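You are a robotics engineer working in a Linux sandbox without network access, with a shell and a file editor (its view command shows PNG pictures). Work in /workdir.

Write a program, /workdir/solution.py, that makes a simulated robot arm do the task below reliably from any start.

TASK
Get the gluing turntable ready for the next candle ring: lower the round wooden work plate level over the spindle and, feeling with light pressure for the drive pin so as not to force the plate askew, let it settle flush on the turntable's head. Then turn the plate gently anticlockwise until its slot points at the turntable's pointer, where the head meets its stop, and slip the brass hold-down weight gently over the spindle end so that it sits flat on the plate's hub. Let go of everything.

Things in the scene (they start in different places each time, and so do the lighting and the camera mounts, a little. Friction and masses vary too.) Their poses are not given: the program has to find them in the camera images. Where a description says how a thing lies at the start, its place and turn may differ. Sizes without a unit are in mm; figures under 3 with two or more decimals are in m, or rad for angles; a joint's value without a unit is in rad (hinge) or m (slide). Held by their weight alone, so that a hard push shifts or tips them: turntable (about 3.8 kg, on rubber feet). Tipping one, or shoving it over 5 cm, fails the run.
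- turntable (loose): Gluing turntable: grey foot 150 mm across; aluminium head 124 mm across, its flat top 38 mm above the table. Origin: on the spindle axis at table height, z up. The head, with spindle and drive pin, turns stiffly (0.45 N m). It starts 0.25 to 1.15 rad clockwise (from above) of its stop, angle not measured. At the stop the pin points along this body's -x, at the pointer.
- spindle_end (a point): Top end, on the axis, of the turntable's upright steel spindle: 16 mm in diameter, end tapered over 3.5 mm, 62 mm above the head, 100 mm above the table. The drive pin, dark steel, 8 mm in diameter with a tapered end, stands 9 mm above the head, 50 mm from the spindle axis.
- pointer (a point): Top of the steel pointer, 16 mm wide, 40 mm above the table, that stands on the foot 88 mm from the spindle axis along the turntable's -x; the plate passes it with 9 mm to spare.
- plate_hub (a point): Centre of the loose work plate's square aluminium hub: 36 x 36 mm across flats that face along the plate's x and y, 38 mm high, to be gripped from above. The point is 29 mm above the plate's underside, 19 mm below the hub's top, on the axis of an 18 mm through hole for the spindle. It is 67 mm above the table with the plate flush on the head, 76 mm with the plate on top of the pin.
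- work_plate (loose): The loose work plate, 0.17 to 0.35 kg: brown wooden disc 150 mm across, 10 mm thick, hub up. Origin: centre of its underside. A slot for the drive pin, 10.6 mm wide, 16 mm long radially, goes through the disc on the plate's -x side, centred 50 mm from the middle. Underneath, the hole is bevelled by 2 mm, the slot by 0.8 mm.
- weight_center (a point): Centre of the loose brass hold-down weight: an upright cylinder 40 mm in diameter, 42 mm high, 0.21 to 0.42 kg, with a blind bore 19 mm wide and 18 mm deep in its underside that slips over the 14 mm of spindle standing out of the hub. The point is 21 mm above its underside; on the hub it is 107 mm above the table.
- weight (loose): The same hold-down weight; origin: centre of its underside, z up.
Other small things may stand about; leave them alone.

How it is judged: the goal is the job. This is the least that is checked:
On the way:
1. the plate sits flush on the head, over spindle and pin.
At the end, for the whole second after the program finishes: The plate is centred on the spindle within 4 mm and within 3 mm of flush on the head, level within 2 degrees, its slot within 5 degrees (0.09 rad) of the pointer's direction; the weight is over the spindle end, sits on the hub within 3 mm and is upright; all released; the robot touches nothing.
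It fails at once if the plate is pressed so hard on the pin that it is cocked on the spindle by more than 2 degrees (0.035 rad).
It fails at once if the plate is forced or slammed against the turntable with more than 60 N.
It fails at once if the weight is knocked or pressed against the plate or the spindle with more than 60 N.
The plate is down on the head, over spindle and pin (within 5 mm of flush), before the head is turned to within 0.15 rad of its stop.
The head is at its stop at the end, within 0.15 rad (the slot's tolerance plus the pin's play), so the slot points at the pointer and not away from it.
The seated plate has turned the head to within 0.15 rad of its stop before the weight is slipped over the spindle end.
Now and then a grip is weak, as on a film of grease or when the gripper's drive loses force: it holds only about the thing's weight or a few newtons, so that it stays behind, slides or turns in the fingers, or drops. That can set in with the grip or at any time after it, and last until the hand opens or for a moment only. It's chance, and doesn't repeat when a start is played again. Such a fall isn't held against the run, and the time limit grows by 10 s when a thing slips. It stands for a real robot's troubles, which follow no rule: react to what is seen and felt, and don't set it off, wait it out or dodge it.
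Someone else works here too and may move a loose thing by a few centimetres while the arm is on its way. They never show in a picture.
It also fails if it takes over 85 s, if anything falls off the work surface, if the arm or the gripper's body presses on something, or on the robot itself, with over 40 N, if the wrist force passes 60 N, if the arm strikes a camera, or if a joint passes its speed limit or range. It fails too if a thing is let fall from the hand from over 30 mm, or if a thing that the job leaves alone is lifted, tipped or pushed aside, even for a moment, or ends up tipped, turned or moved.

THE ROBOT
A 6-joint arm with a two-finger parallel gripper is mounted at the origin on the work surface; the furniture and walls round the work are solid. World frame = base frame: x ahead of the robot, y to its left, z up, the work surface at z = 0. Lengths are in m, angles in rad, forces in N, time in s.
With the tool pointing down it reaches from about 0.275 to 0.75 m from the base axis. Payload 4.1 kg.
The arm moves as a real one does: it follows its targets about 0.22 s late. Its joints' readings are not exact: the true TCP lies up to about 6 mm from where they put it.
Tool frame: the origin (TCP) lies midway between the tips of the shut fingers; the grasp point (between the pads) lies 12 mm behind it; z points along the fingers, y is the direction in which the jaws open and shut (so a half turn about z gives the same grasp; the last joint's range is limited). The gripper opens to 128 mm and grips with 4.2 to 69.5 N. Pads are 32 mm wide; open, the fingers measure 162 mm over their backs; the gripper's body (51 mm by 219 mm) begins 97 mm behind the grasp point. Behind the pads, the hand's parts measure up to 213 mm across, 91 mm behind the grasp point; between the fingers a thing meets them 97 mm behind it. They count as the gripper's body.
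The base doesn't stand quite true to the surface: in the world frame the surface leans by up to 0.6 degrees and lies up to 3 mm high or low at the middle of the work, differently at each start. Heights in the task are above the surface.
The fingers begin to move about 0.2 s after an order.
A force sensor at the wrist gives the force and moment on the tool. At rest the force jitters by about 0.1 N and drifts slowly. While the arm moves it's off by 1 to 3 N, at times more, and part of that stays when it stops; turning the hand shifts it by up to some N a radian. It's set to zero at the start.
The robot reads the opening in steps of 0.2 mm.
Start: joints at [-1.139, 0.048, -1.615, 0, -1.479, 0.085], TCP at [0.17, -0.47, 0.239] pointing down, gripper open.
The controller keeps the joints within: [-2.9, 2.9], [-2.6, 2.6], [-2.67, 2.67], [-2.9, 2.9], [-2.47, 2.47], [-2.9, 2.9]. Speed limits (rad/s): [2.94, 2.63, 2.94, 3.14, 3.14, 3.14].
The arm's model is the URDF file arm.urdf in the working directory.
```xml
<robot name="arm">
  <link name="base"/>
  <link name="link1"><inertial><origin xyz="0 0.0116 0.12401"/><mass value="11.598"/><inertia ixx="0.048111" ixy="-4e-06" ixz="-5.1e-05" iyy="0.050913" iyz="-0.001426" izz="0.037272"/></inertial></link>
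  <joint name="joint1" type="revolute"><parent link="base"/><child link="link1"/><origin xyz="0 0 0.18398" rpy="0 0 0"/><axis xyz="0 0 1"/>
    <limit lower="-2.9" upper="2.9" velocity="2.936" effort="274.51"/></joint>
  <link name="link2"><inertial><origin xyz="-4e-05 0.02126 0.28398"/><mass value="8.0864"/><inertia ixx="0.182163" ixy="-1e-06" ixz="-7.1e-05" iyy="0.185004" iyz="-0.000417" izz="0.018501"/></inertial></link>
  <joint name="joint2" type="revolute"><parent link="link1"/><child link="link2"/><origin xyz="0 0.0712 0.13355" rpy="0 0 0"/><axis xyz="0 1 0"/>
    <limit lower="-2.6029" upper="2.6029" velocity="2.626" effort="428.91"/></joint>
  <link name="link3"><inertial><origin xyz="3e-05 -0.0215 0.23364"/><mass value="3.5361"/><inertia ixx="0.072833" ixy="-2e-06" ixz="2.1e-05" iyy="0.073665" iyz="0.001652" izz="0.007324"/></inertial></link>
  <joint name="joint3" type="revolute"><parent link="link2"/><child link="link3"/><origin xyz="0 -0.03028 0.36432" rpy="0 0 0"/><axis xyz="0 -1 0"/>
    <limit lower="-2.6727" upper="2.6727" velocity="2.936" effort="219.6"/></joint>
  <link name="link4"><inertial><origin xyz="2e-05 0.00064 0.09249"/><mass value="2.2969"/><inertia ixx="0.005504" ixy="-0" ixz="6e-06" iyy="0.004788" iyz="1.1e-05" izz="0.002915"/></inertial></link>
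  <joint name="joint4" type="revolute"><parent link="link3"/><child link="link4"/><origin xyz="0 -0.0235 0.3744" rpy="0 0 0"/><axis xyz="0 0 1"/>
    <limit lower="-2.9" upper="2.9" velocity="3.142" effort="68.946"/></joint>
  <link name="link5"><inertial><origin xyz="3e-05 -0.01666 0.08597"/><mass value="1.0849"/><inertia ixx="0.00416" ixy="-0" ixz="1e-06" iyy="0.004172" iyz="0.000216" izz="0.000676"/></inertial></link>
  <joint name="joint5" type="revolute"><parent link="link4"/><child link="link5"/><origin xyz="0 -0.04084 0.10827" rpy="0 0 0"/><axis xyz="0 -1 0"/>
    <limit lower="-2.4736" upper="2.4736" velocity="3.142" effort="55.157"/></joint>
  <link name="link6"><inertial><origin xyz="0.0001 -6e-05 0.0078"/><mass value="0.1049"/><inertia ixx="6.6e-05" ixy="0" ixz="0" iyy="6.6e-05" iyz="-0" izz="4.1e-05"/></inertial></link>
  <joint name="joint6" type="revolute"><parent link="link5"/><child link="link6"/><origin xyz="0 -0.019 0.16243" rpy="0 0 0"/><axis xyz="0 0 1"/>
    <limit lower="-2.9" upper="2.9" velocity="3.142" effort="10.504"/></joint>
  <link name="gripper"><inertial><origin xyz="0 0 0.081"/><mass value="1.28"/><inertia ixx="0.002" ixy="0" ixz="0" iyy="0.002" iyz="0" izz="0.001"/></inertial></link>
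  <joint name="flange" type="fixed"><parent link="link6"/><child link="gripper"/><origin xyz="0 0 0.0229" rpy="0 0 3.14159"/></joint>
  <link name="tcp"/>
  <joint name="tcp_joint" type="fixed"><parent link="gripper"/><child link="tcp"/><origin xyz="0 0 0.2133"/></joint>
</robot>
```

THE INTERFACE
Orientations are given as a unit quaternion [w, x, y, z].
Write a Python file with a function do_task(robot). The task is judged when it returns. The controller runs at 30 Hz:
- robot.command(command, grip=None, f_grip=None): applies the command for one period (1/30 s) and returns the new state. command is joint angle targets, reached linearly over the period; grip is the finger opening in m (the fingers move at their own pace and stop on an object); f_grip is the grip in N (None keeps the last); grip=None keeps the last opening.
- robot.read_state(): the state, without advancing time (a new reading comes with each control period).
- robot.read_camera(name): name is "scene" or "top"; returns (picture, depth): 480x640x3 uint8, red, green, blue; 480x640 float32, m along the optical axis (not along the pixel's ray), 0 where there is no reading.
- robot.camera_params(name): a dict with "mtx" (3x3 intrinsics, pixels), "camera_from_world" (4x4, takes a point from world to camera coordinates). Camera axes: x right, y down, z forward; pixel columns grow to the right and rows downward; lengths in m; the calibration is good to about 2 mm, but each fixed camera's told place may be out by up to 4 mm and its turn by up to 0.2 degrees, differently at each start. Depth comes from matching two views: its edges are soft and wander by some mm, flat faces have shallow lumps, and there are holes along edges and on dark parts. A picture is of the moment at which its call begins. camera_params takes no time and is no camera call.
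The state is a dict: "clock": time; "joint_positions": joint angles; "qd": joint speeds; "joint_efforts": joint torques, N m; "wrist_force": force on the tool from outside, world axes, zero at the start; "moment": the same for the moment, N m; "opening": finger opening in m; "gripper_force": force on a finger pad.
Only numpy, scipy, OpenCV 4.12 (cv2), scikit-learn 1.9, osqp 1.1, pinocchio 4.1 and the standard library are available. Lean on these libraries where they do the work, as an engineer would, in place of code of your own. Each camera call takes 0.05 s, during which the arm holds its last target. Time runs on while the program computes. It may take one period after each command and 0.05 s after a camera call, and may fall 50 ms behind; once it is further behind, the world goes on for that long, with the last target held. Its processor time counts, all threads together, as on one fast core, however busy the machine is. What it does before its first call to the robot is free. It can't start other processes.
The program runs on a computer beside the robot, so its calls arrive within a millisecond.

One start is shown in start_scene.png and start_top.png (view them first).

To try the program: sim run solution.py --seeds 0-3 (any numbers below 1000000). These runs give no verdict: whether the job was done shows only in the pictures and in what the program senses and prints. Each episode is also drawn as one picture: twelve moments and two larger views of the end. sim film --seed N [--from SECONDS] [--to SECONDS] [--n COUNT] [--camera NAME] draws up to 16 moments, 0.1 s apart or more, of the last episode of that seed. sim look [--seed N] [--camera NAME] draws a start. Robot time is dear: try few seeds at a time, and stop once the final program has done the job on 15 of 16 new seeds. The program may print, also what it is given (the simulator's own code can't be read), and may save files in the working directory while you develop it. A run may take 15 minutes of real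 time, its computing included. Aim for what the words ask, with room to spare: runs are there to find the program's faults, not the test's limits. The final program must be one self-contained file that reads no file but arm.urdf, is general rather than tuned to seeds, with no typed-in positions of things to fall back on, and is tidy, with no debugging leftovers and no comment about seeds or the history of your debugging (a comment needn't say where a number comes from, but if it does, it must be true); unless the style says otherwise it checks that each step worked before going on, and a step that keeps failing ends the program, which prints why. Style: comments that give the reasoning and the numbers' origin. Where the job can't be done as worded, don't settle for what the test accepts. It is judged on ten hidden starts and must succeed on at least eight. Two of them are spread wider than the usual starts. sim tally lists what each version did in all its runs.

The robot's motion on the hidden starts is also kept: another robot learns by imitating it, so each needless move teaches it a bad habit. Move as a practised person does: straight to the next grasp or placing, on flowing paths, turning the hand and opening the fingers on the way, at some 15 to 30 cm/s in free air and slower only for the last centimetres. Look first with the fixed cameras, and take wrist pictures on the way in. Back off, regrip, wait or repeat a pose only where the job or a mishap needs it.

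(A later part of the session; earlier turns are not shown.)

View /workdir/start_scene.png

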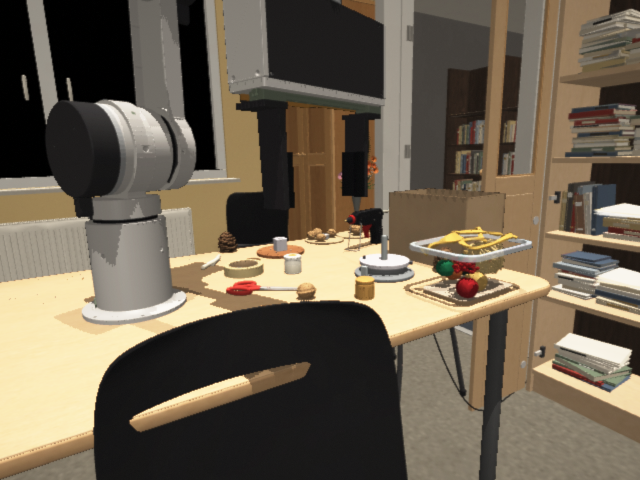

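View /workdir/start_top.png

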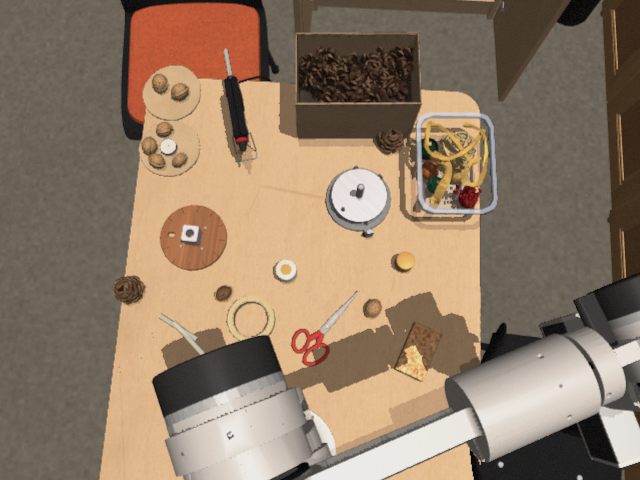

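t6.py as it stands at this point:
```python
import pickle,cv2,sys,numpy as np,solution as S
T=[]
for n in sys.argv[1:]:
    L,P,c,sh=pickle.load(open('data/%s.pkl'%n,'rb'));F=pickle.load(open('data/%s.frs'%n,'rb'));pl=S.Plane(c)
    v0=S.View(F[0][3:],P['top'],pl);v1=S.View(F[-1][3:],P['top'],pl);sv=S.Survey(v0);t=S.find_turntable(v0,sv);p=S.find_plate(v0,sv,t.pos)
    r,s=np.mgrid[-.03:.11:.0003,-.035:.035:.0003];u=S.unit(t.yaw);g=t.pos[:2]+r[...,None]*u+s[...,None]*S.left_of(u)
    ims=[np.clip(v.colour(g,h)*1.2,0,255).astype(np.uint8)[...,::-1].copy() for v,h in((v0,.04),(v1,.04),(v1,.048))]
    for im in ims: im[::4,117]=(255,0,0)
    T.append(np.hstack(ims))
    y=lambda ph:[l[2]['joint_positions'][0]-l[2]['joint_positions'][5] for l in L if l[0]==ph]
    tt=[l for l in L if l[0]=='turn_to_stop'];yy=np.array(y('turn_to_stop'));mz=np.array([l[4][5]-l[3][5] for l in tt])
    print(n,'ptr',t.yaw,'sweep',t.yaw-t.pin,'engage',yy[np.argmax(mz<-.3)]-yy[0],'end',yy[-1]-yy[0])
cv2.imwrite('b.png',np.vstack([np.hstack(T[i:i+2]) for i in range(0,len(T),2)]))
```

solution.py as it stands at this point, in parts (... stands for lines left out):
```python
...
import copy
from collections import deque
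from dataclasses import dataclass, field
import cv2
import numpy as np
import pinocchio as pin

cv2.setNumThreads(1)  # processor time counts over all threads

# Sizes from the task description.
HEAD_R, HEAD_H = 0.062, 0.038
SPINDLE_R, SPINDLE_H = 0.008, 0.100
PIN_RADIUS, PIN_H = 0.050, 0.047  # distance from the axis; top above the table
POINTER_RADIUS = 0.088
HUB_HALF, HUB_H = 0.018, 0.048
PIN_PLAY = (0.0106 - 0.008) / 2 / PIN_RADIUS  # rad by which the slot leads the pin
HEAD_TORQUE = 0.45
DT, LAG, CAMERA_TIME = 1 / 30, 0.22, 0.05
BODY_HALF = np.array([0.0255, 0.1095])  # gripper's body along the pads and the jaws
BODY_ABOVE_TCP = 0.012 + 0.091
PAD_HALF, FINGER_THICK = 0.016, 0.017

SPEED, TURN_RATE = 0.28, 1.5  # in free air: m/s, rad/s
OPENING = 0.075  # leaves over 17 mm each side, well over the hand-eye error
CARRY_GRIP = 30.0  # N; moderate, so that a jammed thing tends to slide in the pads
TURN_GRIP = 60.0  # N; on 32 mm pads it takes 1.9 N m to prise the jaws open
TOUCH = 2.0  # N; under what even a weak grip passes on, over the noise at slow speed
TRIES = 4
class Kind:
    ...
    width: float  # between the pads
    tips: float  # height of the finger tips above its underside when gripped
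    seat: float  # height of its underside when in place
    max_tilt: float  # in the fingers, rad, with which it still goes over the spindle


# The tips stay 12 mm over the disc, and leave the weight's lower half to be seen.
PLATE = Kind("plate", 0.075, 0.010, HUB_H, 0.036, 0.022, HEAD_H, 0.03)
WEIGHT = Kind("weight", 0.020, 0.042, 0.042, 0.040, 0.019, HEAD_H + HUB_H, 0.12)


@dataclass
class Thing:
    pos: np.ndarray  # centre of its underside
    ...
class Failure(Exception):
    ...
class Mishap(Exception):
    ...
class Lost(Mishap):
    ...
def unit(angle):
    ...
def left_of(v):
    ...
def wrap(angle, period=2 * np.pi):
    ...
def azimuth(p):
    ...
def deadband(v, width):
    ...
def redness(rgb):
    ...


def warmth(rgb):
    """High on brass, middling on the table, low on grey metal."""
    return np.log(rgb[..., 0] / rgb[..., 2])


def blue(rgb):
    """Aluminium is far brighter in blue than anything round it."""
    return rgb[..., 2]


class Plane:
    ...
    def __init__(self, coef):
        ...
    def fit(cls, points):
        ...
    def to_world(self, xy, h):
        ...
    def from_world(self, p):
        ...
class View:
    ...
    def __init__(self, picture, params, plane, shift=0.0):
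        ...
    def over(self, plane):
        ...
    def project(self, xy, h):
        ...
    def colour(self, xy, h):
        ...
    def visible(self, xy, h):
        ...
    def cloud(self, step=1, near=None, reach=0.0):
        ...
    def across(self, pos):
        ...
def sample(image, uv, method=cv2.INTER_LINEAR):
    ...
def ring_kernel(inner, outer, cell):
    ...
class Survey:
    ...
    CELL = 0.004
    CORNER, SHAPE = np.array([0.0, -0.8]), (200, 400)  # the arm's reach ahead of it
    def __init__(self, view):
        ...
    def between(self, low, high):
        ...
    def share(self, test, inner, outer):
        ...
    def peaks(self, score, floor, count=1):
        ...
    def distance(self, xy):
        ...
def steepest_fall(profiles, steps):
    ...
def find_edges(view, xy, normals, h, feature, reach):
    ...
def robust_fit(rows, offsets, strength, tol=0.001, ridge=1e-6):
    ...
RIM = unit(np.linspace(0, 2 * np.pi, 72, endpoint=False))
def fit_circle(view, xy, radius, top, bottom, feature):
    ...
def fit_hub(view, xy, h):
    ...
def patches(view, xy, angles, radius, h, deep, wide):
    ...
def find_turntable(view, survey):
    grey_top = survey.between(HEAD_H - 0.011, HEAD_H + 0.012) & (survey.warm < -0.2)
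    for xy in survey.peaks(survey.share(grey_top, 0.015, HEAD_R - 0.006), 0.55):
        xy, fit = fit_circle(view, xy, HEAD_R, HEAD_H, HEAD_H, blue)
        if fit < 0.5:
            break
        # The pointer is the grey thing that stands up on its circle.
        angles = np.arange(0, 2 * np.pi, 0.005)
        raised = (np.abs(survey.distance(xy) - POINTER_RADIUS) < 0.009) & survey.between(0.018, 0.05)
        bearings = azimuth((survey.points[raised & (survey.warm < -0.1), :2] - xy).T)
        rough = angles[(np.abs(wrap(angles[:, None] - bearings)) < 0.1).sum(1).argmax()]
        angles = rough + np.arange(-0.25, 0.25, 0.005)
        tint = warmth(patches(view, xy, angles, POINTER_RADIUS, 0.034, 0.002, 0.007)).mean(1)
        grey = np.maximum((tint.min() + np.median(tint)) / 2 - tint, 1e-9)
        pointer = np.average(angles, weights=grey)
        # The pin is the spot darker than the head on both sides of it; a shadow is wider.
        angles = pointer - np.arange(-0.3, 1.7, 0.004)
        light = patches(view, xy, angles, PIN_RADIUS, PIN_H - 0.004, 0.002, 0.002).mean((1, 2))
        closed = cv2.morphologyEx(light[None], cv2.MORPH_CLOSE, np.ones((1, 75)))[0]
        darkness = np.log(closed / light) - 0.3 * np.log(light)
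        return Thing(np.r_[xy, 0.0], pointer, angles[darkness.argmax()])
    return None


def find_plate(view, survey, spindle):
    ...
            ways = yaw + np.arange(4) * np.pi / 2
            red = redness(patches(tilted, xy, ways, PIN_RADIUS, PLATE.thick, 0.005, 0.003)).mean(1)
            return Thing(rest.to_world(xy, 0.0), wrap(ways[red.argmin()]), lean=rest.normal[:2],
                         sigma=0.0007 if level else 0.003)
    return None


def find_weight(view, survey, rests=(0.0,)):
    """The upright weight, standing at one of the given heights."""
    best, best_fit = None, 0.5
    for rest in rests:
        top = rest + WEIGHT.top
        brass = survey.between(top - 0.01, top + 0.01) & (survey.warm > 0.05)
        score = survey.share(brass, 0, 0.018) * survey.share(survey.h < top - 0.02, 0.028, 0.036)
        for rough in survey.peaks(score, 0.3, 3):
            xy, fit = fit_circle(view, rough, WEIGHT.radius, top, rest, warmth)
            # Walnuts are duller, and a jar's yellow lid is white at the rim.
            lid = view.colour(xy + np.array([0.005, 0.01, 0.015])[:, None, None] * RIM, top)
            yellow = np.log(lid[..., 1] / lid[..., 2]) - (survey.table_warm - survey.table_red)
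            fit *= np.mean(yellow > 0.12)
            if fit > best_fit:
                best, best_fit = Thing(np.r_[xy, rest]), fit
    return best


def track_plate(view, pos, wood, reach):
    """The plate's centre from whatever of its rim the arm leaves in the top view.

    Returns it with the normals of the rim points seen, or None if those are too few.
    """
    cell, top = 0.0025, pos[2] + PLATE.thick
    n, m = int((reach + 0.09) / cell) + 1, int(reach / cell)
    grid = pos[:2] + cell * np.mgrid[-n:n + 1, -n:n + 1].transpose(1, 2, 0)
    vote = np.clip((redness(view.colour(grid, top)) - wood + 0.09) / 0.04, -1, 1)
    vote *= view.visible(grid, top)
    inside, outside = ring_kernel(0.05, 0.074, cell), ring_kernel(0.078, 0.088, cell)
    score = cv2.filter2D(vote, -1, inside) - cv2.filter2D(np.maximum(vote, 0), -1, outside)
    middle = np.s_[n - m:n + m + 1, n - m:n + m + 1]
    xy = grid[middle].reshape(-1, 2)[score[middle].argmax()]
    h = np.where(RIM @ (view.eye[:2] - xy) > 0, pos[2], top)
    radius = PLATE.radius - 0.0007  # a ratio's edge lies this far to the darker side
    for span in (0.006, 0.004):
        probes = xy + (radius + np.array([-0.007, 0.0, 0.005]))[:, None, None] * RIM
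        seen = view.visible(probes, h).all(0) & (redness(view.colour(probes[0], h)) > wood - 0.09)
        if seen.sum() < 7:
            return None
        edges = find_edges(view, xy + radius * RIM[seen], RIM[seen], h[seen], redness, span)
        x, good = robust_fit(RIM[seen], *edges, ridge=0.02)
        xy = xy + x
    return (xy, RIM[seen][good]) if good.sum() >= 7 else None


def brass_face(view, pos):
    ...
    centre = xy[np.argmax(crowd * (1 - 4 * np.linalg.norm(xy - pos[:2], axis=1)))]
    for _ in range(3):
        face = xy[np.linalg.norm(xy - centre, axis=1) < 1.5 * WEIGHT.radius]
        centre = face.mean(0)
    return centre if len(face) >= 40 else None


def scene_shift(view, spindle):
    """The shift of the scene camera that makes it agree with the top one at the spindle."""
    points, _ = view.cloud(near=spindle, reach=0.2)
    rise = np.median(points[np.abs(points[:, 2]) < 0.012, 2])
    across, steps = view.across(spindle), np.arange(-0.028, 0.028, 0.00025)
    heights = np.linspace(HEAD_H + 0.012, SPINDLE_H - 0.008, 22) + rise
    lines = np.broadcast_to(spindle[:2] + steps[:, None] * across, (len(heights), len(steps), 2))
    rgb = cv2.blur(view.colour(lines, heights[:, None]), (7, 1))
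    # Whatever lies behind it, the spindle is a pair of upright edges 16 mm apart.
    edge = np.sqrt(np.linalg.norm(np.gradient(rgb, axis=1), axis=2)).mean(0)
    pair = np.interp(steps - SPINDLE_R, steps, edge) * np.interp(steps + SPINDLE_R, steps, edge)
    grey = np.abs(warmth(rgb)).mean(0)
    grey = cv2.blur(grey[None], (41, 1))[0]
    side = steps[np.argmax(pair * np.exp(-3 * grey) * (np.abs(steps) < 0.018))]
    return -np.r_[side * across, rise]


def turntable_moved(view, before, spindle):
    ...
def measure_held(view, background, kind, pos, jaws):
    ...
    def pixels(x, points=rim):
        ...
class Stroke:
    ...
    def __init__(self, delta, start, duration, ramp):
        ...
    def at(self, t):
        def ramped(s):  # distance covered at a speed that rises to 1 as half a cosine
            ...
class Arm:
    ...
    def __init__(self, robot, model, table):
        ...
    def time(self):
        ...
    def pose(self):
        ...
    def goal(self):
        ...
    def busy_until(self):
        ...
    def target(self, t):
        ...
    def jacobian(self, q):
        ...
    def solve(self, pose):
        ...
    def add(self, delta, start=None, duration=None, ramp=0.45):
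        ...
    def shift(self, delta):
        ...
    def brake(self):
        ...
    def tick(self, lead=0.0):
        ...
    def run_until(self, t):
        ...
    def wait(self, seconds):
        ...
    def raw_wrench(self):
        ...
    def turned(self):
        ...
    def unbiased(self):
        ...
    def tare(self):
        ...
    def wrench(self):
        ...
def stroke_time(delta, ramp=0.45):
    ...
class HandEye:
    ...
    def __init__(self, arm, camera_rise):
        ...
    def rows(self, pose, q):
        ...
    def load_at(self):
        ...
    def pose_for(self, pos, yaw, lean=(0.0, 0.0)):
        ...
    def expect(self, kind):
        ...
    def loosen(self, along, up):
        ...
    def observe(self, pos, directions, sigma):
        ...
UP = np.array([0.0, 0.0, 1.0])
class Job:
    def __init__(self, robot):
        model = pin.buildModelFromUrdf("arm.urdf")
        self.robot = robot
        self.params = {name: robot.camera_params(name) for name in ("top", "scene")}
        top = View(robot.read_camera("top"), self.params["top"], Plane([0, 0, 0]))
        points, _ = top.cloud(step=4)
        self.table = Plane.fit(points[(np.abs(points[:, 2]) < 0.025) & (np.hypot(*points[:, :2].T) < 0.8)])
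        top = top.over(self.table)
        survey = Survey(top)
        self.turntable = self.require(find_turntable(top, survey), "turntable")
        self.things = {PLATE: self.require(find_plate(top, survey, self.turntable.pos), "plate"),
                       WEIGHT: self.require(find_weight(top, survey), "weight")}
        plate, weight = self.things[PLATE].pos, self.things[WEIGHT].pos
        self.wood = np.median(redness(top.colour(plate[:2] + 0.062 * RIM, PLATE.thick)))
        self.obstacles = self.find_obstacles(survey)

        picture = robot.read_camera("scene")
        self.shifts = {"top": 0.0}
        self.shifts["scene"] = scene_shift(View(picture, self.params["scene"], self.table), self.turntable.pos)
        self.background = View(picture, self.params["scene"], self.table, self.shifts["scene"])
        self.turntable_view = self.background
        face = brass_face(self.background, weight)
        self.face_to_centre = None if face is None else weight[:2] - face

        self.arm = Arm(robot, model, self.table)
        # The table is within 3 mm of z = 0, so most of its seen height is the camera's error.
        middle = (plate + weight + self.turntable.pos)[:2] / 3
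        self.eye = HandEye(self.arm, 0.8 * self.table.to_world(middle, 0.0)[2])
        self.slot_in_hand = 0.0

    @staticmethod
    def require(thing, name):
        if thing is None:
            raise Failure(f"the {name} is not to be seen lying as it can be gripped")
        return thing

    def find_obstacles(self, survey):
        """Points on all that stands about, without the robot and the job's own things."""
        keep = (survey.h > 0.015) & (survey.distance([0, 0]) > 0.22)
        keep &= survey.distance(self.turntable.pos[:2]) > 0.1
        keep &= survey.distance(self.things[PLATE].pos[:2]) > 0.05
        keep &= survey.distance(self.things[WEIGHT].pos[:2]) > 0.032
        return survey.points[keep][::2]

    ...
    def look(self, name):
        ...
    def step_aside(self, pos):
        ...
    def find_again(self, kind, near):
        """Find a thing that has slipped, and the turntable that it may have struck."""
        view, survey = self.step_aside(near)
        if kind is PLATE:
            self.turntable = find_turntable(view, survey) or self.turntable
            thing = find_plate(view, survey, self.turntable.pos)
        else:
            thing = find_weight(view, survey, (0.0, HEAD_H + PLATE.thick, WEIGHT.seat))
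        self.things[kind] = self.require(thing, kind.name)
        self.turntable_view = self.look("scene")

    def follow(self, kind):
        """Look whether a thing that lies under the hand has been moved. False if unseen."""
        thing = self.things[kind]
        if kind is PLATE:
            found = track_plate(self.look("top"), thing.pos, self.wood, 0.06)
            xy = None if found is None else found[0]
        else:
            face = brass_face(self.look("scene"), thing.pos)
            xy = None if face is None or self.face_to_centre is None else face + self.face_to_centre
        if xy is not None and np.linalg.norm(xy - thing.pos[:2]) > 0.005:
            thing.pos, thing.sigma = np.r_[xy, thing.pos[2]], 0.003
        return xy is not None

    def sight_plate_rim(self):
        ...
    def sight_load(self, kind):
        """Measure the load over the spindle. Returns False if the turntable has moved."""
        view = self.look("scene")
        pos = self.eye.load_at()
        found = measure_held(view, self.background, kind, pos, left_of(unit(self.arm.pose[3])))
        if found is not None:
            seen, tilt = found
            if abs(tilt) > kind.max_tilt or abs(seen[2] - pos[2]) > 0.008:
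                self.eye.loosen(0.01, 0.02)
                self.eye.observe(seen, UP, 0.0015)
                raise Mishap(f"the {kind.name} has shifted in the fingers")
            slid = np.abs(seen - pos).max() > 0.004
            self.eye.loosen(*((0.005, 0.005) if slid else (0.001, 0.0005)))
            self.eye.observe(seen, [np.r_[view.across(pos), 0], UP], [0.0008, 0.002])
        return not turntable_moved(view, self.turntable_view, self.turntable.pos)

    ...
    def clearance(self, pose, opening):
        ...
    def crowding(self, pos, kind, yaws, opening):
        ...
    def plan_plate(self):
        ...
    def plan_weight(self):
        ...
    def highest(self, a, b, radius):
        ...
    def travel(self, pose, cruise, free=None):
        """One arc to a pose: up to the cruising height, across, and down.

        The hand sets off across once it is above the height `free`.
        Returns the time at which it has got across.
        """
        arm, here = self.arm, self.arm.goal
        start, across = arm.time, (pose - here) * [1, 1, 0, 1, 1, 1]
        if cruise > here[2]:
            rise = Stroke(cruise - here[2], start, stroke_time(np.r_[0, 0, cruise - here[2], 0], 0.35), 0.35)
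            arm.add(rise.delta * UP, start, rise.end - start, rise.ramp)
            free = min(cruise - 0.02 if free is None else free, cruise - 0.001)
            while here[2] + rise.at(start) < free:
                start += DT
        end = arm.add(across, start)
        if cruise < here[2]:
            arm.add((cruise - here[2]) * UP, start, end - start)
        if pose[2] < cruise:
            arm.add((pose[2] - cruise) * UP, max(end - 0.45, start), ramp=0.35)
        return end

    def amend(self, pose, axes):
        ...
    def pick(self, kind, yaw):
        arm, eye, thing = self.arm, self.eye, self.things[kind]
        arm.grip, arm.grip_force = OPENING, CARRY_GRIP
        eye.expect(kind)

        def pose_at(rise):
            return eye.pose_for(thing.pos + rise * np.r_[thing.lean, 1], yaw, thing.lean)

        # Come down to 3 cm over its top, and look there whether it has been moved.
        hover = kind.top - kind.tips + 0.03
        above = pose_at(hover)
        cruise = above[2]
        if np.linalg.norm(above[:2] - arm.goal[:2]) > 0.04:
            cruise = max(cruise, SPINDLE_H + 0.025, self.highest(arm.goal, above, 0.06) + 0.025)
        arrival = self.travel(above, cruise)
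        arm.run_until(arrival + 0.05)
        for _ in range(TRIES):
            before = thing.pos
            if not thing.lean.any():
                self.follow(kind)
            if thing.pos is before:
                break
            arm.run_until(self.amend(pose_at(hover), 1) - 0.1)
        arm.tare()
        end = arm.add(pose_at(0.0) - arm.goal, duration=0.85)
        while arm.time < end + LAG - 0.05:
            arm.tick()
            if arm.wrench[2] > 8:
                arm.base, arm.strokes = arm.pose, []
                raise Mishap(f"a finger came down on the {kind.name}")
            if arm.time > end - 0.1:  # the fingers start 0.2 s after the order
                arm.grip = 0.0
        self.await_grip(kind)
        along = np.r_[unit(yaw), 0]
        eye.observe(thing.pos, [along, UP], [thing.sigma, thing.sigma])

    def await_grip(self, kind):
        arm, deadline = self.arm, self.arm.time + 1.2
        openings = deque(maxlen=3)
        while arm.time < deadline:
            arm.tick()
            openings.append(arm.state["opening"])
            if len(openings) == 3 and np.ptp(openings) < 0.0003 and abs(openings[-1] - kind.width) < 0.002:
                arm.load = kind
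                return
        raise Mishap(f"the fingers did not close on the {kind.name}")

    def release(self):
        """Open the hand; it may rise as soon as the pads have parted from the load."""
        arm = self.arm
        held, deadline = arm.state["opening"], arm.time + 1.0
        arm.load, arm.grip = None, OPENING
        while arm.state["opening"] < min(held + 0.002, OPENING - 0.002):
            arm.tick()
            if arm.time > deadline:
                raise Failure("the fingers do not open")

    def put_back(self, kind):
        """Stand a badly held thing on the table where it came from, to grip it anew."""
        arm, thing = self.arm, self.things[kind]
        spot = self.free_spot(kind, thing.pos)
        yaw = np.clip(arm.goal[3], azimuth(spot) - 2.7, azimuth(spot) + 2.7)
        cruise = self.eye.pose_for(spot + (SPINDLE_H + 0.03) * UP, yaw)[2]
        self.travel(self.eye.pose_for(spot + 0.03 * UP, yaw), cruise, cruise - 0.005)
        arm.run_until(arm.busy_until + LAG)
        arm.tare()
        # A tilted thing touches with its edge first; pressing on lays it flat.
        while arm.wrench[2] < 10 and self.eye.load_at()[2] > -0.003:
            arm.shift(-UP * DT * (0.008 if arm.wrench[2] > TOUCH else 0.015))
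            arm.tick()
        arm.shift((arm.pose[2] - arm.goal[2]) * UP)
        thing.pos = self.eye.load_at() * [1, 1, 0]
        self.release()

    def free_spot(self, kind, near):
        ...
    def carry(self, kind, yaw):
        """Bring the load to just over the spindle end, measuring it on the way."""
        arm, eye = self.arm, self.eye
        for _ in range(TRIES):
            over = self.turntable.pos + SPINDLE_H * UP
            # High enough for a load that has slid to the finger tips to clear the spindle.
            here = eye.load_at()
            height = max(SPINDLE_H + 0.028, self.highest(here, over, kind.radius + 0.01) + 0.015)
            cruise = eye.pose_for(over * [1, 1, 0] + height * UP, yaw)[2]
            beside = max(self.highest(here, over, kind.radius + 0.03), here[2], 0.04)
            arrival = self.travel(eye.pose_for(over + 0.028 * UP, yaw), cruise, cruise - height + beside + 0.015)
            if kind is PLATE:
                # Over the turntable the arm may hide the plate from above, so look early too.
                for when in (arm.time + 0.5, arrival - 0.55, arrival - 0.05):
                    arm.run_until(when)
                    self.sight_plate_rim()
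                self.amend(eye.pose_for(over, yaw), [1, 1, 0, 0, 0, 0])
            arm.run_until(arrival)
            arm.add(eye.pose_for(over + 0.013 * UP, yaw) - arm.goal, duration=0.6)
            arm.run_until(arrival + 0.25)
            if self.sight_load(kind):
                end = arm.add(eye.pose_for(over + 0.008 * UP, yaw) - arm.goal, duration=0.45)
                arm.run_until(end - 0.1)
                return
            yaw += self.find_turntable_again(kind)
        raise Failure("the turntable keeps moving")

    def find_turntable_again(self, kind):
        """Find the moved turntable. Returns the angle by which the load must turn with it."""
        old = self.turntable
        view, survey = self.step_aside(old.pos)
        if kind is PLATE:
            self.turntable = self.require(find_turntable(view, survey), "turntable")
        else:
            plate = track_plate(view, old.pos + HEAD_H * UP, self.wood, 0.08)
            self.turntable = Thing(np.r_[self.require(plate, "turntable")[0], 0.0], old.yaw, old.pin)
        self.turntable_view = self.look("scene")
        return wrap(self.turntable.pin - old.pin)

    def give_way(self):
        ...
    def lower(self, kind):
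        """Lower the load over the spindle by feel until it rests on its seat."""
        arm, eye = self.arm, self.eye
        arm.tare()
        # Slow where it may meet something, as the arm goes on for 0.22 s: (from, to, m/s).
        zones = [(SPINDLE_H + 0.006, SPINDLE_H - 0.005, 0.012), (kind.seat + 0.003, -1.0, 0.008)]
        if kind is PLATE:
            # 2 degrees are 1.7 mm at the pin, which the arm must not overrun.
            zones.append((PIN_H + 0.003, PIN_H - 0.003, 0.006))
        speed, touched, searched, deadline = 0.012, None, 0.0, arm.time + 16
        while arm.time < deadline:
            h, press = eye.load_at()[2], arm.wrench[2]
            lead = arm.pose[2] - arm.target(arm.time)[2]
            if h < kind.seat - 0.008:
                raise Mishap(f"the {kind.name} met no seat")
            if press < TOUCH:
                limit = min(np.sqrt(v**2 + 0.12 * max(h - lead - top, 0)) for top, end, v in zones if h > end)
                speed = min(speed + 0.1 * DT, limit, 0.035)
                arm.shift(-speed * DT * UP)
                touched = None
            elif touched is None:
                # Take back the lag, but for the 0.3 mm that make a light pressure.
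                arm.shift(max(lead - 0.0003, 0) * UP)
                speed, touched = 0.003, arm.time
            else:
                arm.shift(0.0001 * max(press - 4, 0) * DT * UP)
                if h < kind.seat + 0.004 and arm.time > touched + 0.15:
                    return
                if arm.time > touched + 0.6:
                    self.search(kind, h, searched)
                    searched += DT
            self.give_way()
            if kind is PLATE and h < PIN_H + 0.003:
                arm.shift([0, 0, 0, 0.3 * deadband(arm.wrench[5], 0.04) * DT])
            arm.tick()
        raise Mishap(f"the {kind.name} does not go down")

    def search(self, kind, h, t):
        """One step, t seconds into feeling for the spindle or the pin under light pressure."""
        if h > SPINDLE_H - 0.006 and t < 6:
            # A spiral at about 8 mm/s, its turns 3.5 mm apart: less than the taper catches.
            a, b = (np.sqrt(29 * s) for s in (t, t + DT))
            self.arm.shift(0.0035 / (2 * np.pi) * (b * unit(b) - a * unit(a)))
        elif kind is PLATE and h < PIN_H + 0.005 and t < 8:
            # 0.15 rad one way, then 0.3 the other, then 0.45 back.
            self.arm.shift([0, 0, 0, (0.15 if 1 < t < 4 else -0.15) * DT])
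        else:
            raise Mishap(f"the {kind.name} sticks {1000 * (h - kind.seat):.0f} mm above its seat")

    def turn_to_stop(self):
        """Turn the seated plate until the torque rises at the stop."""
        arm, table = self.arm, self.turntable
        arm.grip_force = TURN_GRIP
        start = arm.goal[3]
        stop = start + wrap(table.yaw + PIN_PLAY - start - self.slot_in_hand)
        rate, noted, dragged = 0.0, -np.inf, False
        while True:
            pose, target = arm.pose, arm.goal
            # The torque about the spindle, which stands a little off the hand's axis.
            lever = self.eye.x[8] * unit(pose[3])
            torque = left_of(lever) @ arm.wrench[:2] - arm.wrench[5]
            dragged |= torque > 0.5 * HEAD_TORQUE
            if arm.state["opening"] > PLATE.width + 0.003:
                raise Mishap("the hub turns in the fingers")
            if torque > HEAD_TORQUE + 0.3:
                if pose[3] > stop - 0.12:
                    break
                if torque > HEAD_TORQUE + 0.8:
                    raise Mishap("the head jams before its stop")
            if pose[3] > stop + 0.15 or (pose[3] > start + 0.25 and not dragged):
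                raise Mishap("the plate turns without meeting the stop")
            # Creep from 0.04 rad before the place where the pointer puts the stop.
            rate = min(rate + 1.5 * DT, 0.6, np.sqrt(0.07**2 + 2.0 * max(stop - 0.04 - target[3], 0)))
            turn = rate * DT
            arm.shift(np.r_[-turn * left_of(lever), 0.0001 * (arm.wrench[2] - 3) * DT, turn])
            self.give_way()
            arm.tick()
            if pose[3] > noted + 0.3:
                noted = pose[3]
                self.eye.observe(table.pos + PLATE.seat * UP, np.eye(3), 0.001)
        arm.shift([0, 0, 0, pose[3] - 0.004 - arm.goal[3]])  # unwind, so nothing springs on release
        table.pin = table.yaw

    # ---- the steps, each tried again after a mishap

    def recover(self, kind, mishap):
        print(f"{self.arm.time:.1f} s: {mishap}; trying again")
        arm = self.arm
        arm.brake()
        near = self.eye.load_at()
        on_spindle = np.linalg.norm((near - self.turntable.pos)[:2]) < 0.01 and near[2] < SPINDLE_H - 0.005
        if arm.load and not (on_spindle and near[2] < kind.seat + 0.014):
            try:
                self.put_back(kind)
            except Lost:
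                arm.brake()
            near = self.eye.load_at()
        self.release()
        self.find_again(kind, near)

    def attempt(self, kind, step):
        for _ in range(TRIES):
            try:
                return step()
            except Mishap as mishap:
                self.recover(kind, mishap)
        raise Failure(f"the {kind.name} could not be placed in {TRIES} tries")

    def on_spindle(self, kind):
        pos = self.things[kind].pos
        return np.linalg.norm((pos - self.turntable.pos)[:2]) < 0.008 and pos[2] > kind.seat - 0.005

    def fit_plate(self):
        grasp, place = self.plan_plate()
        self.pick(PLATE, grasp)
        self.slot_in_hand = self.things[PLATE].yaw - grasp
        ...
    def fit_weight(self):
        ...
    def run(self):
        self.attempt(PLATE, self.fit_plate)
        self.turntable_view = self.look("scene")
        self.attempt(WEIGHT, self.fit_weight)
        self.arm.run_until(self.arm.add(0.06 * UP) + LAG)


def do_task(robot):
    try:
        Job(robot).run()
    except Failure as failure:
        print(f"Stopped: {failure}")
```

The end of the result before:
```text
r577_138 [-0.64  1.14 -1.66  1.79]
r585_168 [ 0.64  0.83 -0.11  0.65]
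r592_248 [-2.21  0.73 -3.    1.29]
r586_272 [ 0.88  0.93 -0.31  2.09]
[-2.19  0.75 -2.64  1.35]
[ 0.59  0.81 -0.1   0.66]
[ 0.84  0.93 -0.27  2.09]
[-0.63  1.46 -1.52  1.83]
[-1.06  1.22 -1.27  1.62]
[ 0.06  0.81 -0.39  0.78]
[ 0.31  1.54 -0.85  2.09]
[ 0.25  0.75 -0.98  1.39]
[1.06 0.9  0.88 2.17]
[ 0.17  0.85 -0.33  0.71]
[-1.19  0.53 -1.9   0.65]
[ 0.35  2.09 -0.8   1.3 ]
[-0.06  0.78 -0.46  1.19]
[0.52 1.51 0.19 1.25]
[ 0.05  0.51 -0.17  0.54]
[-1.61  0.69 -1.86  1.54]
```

```bash
cd /workdir; cat > ed.py <<'E'
s=open('solution.py').read()
def rep(a,b):
    global s
    assert s.count(a)==1,(s.count(a),a); s=s.replace(a,b)
def between(a,b,new):
    global s
    assert s.count(a)==1,(s.count(a),a); i=s.index(a); j=s.index(b,i); s=s[:i]+new+s[j:]
E
cat > e1.py <<'E'
exec(open('ed.py').read())
rep('''PIN_PLAY = (0.0106 - 0.008) / 2 / PIN_RADIUS  # rad by which the slot leads the pin
''','''# The driving slot leads the pin by the play at the pin (1.3 mm) and at the spindle (1 mm).
PIN_PLAY = (0.0013 + 0.001) / PIN_RADIUS
''')
rep('0.022, HEAD_H, 0.03)','0.022, HEAD_H, 0.04)')
rep('''def blue(rgb):''','''def brassiness(rgb):
    """Yellow without red: sets brass off from the table and from the plate."""
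    return np.log(rgb[..., 1] / rgb[..., 2]) - 0.5 * redness(rgb)


def silver(rgb):
    """High on lit bare metal, low on its shaded sides and on wood."""
    return rgb[..., 2] - 0.7 * rgb[..., 0]


def blue(rgb):''')
between("        tint = warmth(patches(","        # The pin is","""        shine = silver(patches(view, xy, angles, POINTER_RADIUS - 0.001, POINTER_H, 0.002, 0.005)).mean(1)
        pointer = np.average(angles, weights=np.maximum(shine - (shine.max() + shine.min()) / 2, 1e-9))
""")
rep("POINTER_RADIUS = 0.088","POINTER_RADIUS, POINTER_H = 0.088, 0.040")
between("def find_weight(","def track_plate",'''def find_weight(view, survey, rests=(0.0,)):
    """The upright weight, standing at one of the given heights."""
    best, best_fit = None, 0.5
    for rest in rests:
        top = rest + WEIGHT.top
        brass = survey.between(top - 0.01, top + 0.01) & (survey.warm > 0.05)
        score = survey.share(brass, 0, 0.018) * survey.share(survey.h < top - 0.02, 0.028, 0.036)
        for rough in survey.peaks(score, 0.25, 3):
            xy, fit = fit_circle(view, rough, WEIGHT.radius, top, rest, brassiness)
            # Walnuts are duller, a jar's yellow lid is white at the rim, a bauble is not flat.
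            lid = view.colour(xy + np.array([0.005, 0.01, 0.015])[:, None, None] * RIM, top)
            fit *= np.mean(brassiness(lid) > survey.table_warm - 1.5 * survey.table_red + 0.1)
            heights = survey.h[survey.distance(xy) < 0.014]
            if fit > best_fit and len(heights) and abs(np.median(heights) - top + 0.001) < 0.007:
                best, best_fit = Thing(np.r_[xy, rest]), fit
    return best


''')
rep('''    return -np.r_[side * across, rise]
''','''    # The head's far edge gives the height more exactly than depth does.
    far = azimuth(spindle[:2] - view.eye[:2]) + np.outer([-1, 1], np.linspace(0.3, 1.0, 15)).ravel()
    steps = np.arange(-0.009, 0.0091, 0.0005)
    rim = np.repeat((spindle[:2] + side * across + HEAD_R * unit(far))[:, None], len(steps), axis=1)
    rise += np.median(steepest_fall(silver(view.colour(rim, HEAD_H + rise + steps)), steps)[0])
    return -np.r_[side * across, rise]
''')
rep("self.obstacles = self.find_obstacles(survey)","self.obstacles = self.find_obstacles(top, survey)")
rep('''    def find_obstacles(self, survey):''','''    def find_obstacles(self, view, survey):''')
rep('''        return survey.points[keep][::2]
''','''        points = survey.points[keep][::2]
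        # Depth smears along the arm's edges: drop what is next to something over 25 cm high.
        nearest = cv2.erode(np.where(view.depth > 0, view.depth, np.float32(9)), np.ones((11, 11)))
        uv, distance = view.project(points[:, :2], points[:, 2])
        u, v = np.clip(uv.round(), 0, np.array(nearest.shape[::-1]) - 1).astype(int).T
        return points[points[:, 2] + distance - nearest[v, u] < 0.25]

    def note_loaded_turntable(self):
        """Add the seated plate, its hub and the pointer to the obstacles."""
        table = self.turntable
        rings = (PLATE.radius, HEAD_H + PLATE.thick), (1.4 * HUB_HALF, WEIGHT.seat)
        parts = [np.c_[table.pos[:2] + r * RIM, np.full(len(RIM), h)] for r, h in rings]
        pointer = table.pos[:2] + POINTER_RADIUS * unit(table.yaw) + 0.008 * RIM
        self.obstacles = np.vstack([self.obstacles, *parts, np.c_[pointer, np.full(len(RIM), POINTER_H)]])
''')
rep('''        self.face_to_centre = None if face is None else weight[:2] - face
''','''        self.weight_in_sight = face is not None
        # A half cylinder's points lie about 2/3 of its radius in front of its axis.
        behind = 2 / 3 * WEIGHT.radius * unit(azimuth(weight[:2] - self.background.eye[:2]))
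        self.face_to_centre = weight[:2] - face if self.weight_in_sight else behind
''')
rep('''        self.slot_in_hand = 0.0
''','''        self.slot_in_hand = 0.0  # the slot's direction less the hand's yaw
        self.engaged = False  # whether the plate has been felt to drive the head
''')
rep("xy = None if face is None or self.face_to_centre is None else face + self.face_to_centre","xy = None if face is None else face + self.face_to_centre")
rep("(0.0, HEAD_H + PLATE.thick, WEIGHT.seat))","(0.0, HEAD_H + PLATE.thick, WEIGHT.seat, SPINDLE_H))")
rep('''        self.things[kind] = self.require(thing, kind.name)
''','''        self.things[kind] = self.require(thing, kind.name)
        self.weight_in_sight = False  # it may now stand behind something
''')
rep('''        self.weight_in_sight = False  # it may now stand behind something
        self.turntable_view = self.look("scene")
''','''        self.turntable_view = self.look("scene")
        self.weight_in_sight = brass_face(self.turntable_view, self.things[WEIGHT].pos) is not None
''')
between("            if abs(tilt) > kind.max_tilt","        return not turntable_moved",'''            slid = abs(seen[2] - pos[2]) > 0.004 or np.linalg.norm((seen - pos)[:2]) > 0.005
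            self.eye.loosen(*((0.008, 0.015) if slid else (0.001, 0.0005)))
            self.eye.observe(seen, [np.r_[view.across(pos), 0], UP], [0.0008, 0.0015])
            # It needs 1 cm of pad on it, and its middle between the pads.
            along, _, up = self.eye.x[8:]
            if abs(tilt) > kind.max_tilt or kind.top + up < 0.01 or abs(along) > PAD_HALF - 0.002:
                raise Mishap(f"the {kind.name} has shifted in the fingers")
''')
rep("free = min(cruise - 0.02 if free is None else free, cruise - 0.001)","free = min(cruise - 0.035 if free is None else free, cruise - 0.001)")
between("        # Come down to 3 cm over","    def await_grip",'''        # The descent runs on through a last look, 3 cm over its top, in case it has been moved.
        hover = kind.top - kind.tips + 0.04
        above = pose_at(hover)
        cruise = above[2]
        if np.linalg.norm(above[:2] - arm.goal[:2]) > 0.04:
            cruise = max(cruise, SPINDLE_H + 0.035, self.highest(arm.goal, above, 0.06) + 0.025)
        start = self.travel(above, cruise) - 0.15
        for _ in range(TRIES):
            arm.run_until(start)
            end = arm.add(pose_at(0.0) - arm.goal, duration=0.95)
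            arm.run_until(start + 0.22)
            before = thing.pos
            seen = thing.lean.any() or self.follow(kind)
            if thing.pos is before:
                break
            arm.brake()
            start = self.amend(pose_at(hover), 1) - 0.15
        else:
            raise Mishap(f"the {kind.name} does not lie still")
        if not seen:
            arm.brake()
            if kind is WEIGHT and self.weight_in_sight:
                raise Mishap("the weight has gone")
            # Hidden from the cameras: slowly enough to stop if a finger lands on it.
            self.amend(pose_at(0.0), [1, 1, 0, 1, 1, 1])
            end = arm.add(pose_at(0.0) - arm.goal, duration=0.3 + (arm.goal - pose_at(0.0))[2] / 0.022, ramp=0.3)
        arm.tare()
        while arm.time < end + LAG:
            arm.tick()
            if arm.wrench[2] > 6:
                arm.base, arm.strokes = arm.pose + [0, 0, 0.001, 0, 0, 0], []
                raise Mishap(f"a finger came down on the {kind.name}")
            if arm.time > end - 0.05:  # the fingers start 0.2 s after the order
                arm.grip = 0.0
        self.await_grip(kind)
        eye.observe(thing.pos, [np.r_[unit(yaw), 0], UP], [thing.sigma, 0.003 if thing.lean.any() else 0.0007])

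''')
rep('''        thing.pos = self.eye.load_at() * [1, 1, 0]
        self.release()
''','''        self.things[kind] = Thing(self.eye.load_at() * [1, 1, 0], arm.pose[3] + self.slot_in_hand, sigma=0.003)
''')
rep('''        arm, thing = self.arm, self.things[kind]
        spot = self.free_spot(kind, thing.pos)''','''        arm = self.arm
        spot = self.free_spot(kind, self.things[kind].pos)''')
rep('''            beside = max(self.highest(here, over, kind.radius + 0.03), here[2], 0.04)
''','''            # It sets off while still rising, unless it starts close beside the spindle.
            close = np.linalg.norm((over - here)[:2]) < kind.radius + 0.085
            beside = SPINDLE_H if close else HEAD_H + PLATE.thick
            beside = max(beside, self.highest(here, here + 0.06 * np.r_[unit(azimuth(over - here)), 0], kind.radius + 0.01))
''')
rep("zones.append((PIN_H + 0.003, PIN_H - 0.003, 0.006))","zones.append((PIN_H + 0.003, PIN_H - 0.003, 0.005))")
rep('''                # Take back the lag, but for the 0.3 mm that make a light pressure.
                arm.shift(max(lead - 0.0003, 0) * UP)
''','''                arm.shift(max(lead, 0) * UP)  # take back what the arm has yet to follow
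''')
rep('''                arm.shift(0.0001 * max(press - 4, 0) * DT * UP)
                if h < kind.seat + 0.004 and arm.time > touched + 0.15:
                    return
''','''                arm.shift(0.00015 * max(press - 4, 0) * DT * UP)
                if h < kind.seat + 0.004 and arm.time > touched + 0.12:
                    return
                if searched and h < PIN_H + 0.005 and abs(arm.wrench[5]) > 0.7 * HEAD_TORQUE:
                    return  # it drives the head, so it is down and has only slid in the fingers
''')
rep("if kind is PLATE and h < PIN_H + 0.003:","if kind is PLATE and h < PIN_H + 0.003 and not searched:")
rep("if h > SPINDLE_H - 0.006 and t < 6:","if h > SPINDLE_H - 0.006 and t < 6 and np.linalg.norm(self.arm.wrench[:2]) < 10:")
rep('''            # 0.15 rad one way, then 0.3 the other, then 0.45 back.
            self.arm.shift([0, 0, 0, (0.15 if 1 < t < 4 else -0.15) * DT])''','''            # Swings to 0.12 rad on one side, 0.3 on the other, then 0.24 on the first again.
            self.arm.shift([0, 0, 0, (-0.12 if 1 < t < 4.5 else 0.12) * DT])''')
rep("h < PIN_H + 0.005 and t < 8:","h < PIN_H + 0.005 and t < 9:")
rep('''        rate, noted, dragged = 0.0, -np.inf, False
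''','''        rate, noted, self.engaged = 0.0, -np.inf, False
        self.eye.loosen(0.002, 0.005)
''')
rep("            dragged |= torque > 0.5 * HEAD_TORQUE\n","            self.engaged |= torque > 0.6 * HEAD_TORQUE\n")
rep('''            if pose[3] > stop + 0.15 or (pose[3] > start + 0.25 and not dragged):
''','''            if pose[3] > stop + 0.15 or (pose[3] > start + 0.2 and not self.engaged):
''')
rep('''        arm.shift([0, 0, 0, pose[3] - 0.004 - arm.goal[3]])  # unwind, so nothing springs on release
        table.pin = table.yaw
''','''        # Ease back within the pin's play: the head stays, and the slot points squarely.
        arm.shift([0, 0, 0, pose[3] - arm.goal[3]])
        arm.add([0, 0, 0, -0.8 * PIN_PLAY], duration=0.25)
        arm.wait(0.25)
        table.pin = table.yaw
''')
between("    def recover(","    def attempt",'''    def recover(self, kind, mishap):
        """Get the thing safely out of the hand, and find out where it lies."""
        print(f"{self.arm.time:.1f} s: {mishap}; trying again")
        arm = self.arm
        arm.brake()
        near = self.eye.load_at()
        threaded = np.linalg.norm((near - self.turntable.pos)[:2]) < 0.01 and near[2] < kind.seat + 0.014
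        if arm.load and not threaded:
            try:
                self.put_back(kind)
            except Lost:
                arm.brake()
            near = self.eye.load_at()
        self.release()
        # What has stayed behind or has been put down is just under the hand.
        thing = self.things[kind]
        lay = thing.pos
        if np.linalg.norm((near - lay)[:2]) < 0.03 and lay[2] < 0.001:
            self.eye.expect(kind)
            above = self.eye.pose_for(lay + (kind.top - kind.tips + 0.04) * UP, arm.goal[3])
            arm.run_until(self.amend(above, 1) + 0.1)
            if self.follow(kind) and np.linalg.norm(thing.pos - lay) < 0.012:
                return
        self.find_again(kind, near)

''')
between("    def on_spindle(","def do_task",'''    def on_axis(self, kind):
        pos = self.things[kind].pos
        return np.linalg.norm((pos - self.turntable.pos)[:2]) < 0.008 and pos[2] > kind.seat - 0.005

    def fit_plate(self):
        plate, table = self.things[PLATE], self.turntable
        threaded = self.on_axis(PLATE)
        # Within 0.07 rad the slot's bevel and the pin's taper let a loose plate drop home.
        seated = threaded and (self.engaged or abs(wrap(plate.yaw - table.pin)) < 0.07)
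        self.engaged = False
        if seated:
            table.pin = plate.yaw
        if threaded:
            plate.pos = table.pos + (HEAD_H if seated else PIN_H) * UP
        grasp, place = self.plan_plate()
        self.engaged = seated
        self.pick(PLATE, grasp)
        self.slot_in_hand = plate.yaw - grasp
        if threaded:
            # Take its weight and bring the slot over the pin, to feel for the seat from there.
            self.arm.add(0.004 * UP)
            self.arm.run_until(self.arm.add([0, 0, 0, place - grasp], self.arm.time + 0.2) + 0.4)
        else:
            self.carry(PLATE, place)
        self.lower(PLATE)
        self.turn_to_stop()
        self.release()

    def fit_weight(self):
        if self.on_axis(WEIGHT) and self.things[WEIGHT].pos[2] < SPINDLE_H - 0.005:
            return  # it has slipped into place
        grasp, place = self.plan_weight()
        self.pick(WEIGHT, grasp)
        self.carry(WEIGHT, place)
        self.lower(WEIGHT)
        self.release()
        self.arm.run_until(self.arm.add(0.06 * UP) + 0.1)
        if not weight_seated(self.look("scene"), self.turntable.pos):
            raise Mishap("the weight is not seen on the hub")

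    def run(self):
        self.attempt(PLATE, self.fit_plate)
        self.note_loaded_turntable()
        self.turntable_view = self.look("scene")
        self.attempt(WEIGHT, self.fit_weight)


''')
rep("        self.engaged = False\n        if seated:","        if seated:")
rep('''def scene_shift(''','''def weight_seated(view, spindle):
    """Whether the scene view shows brass over the spindle that ends at the right height."""
    steps = np.arange(-0.02, 0.02, 0.0005)
    lid = spindle[:2] + WEIGHT.radius * unit(azimuth(spindle[:2] - view.eye[:2]) + np.linspace(-0.8, 0.8, 9))
    rgb = view.colour(np.repeat(lid[:, None], len(steps), axis=1), WEIGHT.seat + WEIGHT.top + steps)
    height = np.median(steepest_fall(brassiness(rgb), steps)[0])
    return abs(height) < 0.006 and np.median(brassiness(rgb[:, :10])) > 0.3


def scene_shift(''')
rep('''    def attempt(self, kind, step):
        for _ in range(TRIES):
            try:
                return step()
            except Mishap as mishap:
                self.recover(kind, mishap)
''','''    def attempt(self, kind, step):
        for _ in range(TRIES):
            try:
                return step()
            except Mishap as mishap:
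                self.recover(kind, mishap)
''')
open('solution.py','w').write(s)
E
python e1.py && python t4.py | sed 's/np.float64//g;s/array//g' | head -32 | awk 'NR%2' ; python t6.py r577_138 r585_168 r592_248 r586_272
```

```text
[0.14 0.01 0.01] [485.9  248.55   0.  ] 2.846 [592.84  -7.5 ] 2.8 2.188 [ 522.41 -197.56] [ 4.14 -3.23  1.32] [12.1  14.83] 0.39 [-0.3  -0.95 -0.66 -0.66]
[0.1  0.01 0.01] [455.34 168.62   0.  ] -2.472 [585.6  -38.98] 3.511 2.671 [ 381.76 -232.64] [-4.31  3.42 -2.74] [ 8.89 10.88] 0.45 [ 0.67 -0.47 -0.68 -0.68]
[0.12 0.02 0.01] [490.13 272.38   0.  ] 2.227 [ 586.03 -105.13] 3.197 2.149 [ 380.57 -207.05] [ 2.82 -2.47 -0.61] [5.54 8.75] 0.38 [-0.91 -0.99 -0.71 -0.71]
[0.13 0.01 0.01] [526.15 138.52   0.  ] -1.183 [577.54 -86.23] 2.717 2.297 [ 382.74 -225.75] [ 0.77 -0.64 -3.67] [11.65 15.47] 0.4 [ 0.39 -2.42 -0.69 -0.69]
[0.11 0.01 0.01] [520.43 157.96   0.  ] 1.201 [ 520.73 -119.62] 2.941 1.849 [ 451.44 -309.42] [-1.16  0.95  0.95] [8.92 9.57] 0.42 [-1.94 -1.29 -0.42 -0.69]
[0.12 0.01 0.01] [501.82 152.01   0.  ] 1.246 [554.46 -39.24] 3.036 2.764 [ 388.57 -235.27] [ 1.79 -1.36 -2.78] [5.93 9.93] 0.35 [-1.9  -0.38 -0.65 -0.65]
[0.12 0.01 0.01] [511.69 180.15   0.  ] -3.051 [ 558.65 -117.75] 2.765 2.169 [ 465.5  -337.97] [ 0.19 -0.16 -7.  ] [ 9.82 11.06] 0.4 [ 0.09 -0.97 -0.18 -0.71]
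[0.12 0.02 0.01] [492.74 131.66   0.  ] 0.374 [602.25 -97.66] 2.894 2.022 [ 328.7  -333.75] [ 1.67 -1.51 -7.12] [ 8.24 10.49] 0.41 [-1.2   0.45 -0.73 -0.73]
[0.11 0.01 0.01] [514.76 199.22   0.  ] -0.454 [ 512.86 -133.04] 2.821 2.117 [ 441.04 -273.93] [-1.92  1.6   0.14] [6.18 5.92] 0.4 [-2.02  0.55 -0.7  -0.7 ]
[0.11 0.01 0.01] [472.26 249.05   0.  ] -2.742 [540.33  43.13] 3.393 3.037 [ 382.48 -307.27] [-0.82  0.58 -2.1 ] [ 7.48 10.99] 0.44 [-1.17 -1.68 -0.62 -0.62]
[0.11 0.01 0.01] [423.79 281.8    0.  ] -3.119 [ 538.86 -143.57] 3.364 2.88 [ 463.86 -361.12] [ 3.18 -2.82  1.24] [15.74 15.67] 0.4 [ 0.02 -0.26 -0.46 -0.72]
[0.12 0.01 0.01] [453.98 217.12   0.  ] 2.172 [581.33 -80.01] 2.731 1.727 [ 485.24 -183.61] [-0.56  0.49 -2.6 ] [7.5  6.67] 0.4 [-0.97 -1.41 -0.72 -0.72]
[0.12 0.01 0.02] [529.2  140.43   0.  ] -0.099 [504.61 -63.55] 2.855 2.015 [ 538.46 -191.  ] [-1.42  1.02  3.44] [6.71 9.8 ] 0.4 [-1.67  0.44 -0.89 -0.63]
[0.11 0.01 0.01] [430.99 250.18   0.  ] -1.095 [571.94 -21.56] 2.938 1.854 [ 464.22 -351.37] [ 1.38 -1.07  3.27] [10.9  11.01] 0.37 [ 2.05 -1.29 -0.13 -0.66]
[0.11 0.02 0.01] [501.85 143.35   0.  ] 0.691 [578.38 -32.35] 3.449 2.885 [ 516.24 -174.52] [-0.2   0.16 -3.8 ] [ 9.23 10.5 ] 0.4 [-0.88  1.31 -0.67 -0.67]
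[0.11 0.01 0.01] [451.23 189.64   0.  ] -1.442 [516.7  -33.49] 2.745 2.101 [ 380.4  -306.35] [-3.61  2.69 -1.63] [ 9.36 14.03] 0.37 [ 0.13 -2.61 -0.64 -0.64]
r577_138 ptr 2.7165388322869357 sweep 0.4200000000000008 engage 0.030757755230427453 end 0.4721801856202934
r585_168 ptr 3.51087677836691 sweep 0.8400000000000007 engage 0.03923870357282916 end 0.936569047464397
r592_248 ptr 2.7999890590497984 sweep 0.6120000000000005 engage 0.031020604081533176 end 0.6454134995609524
r586_272 ptr 3.1969836429105283 sweep 1.0480000000000014 engage 0.0519772217032054 end 1.1286957376116897
```

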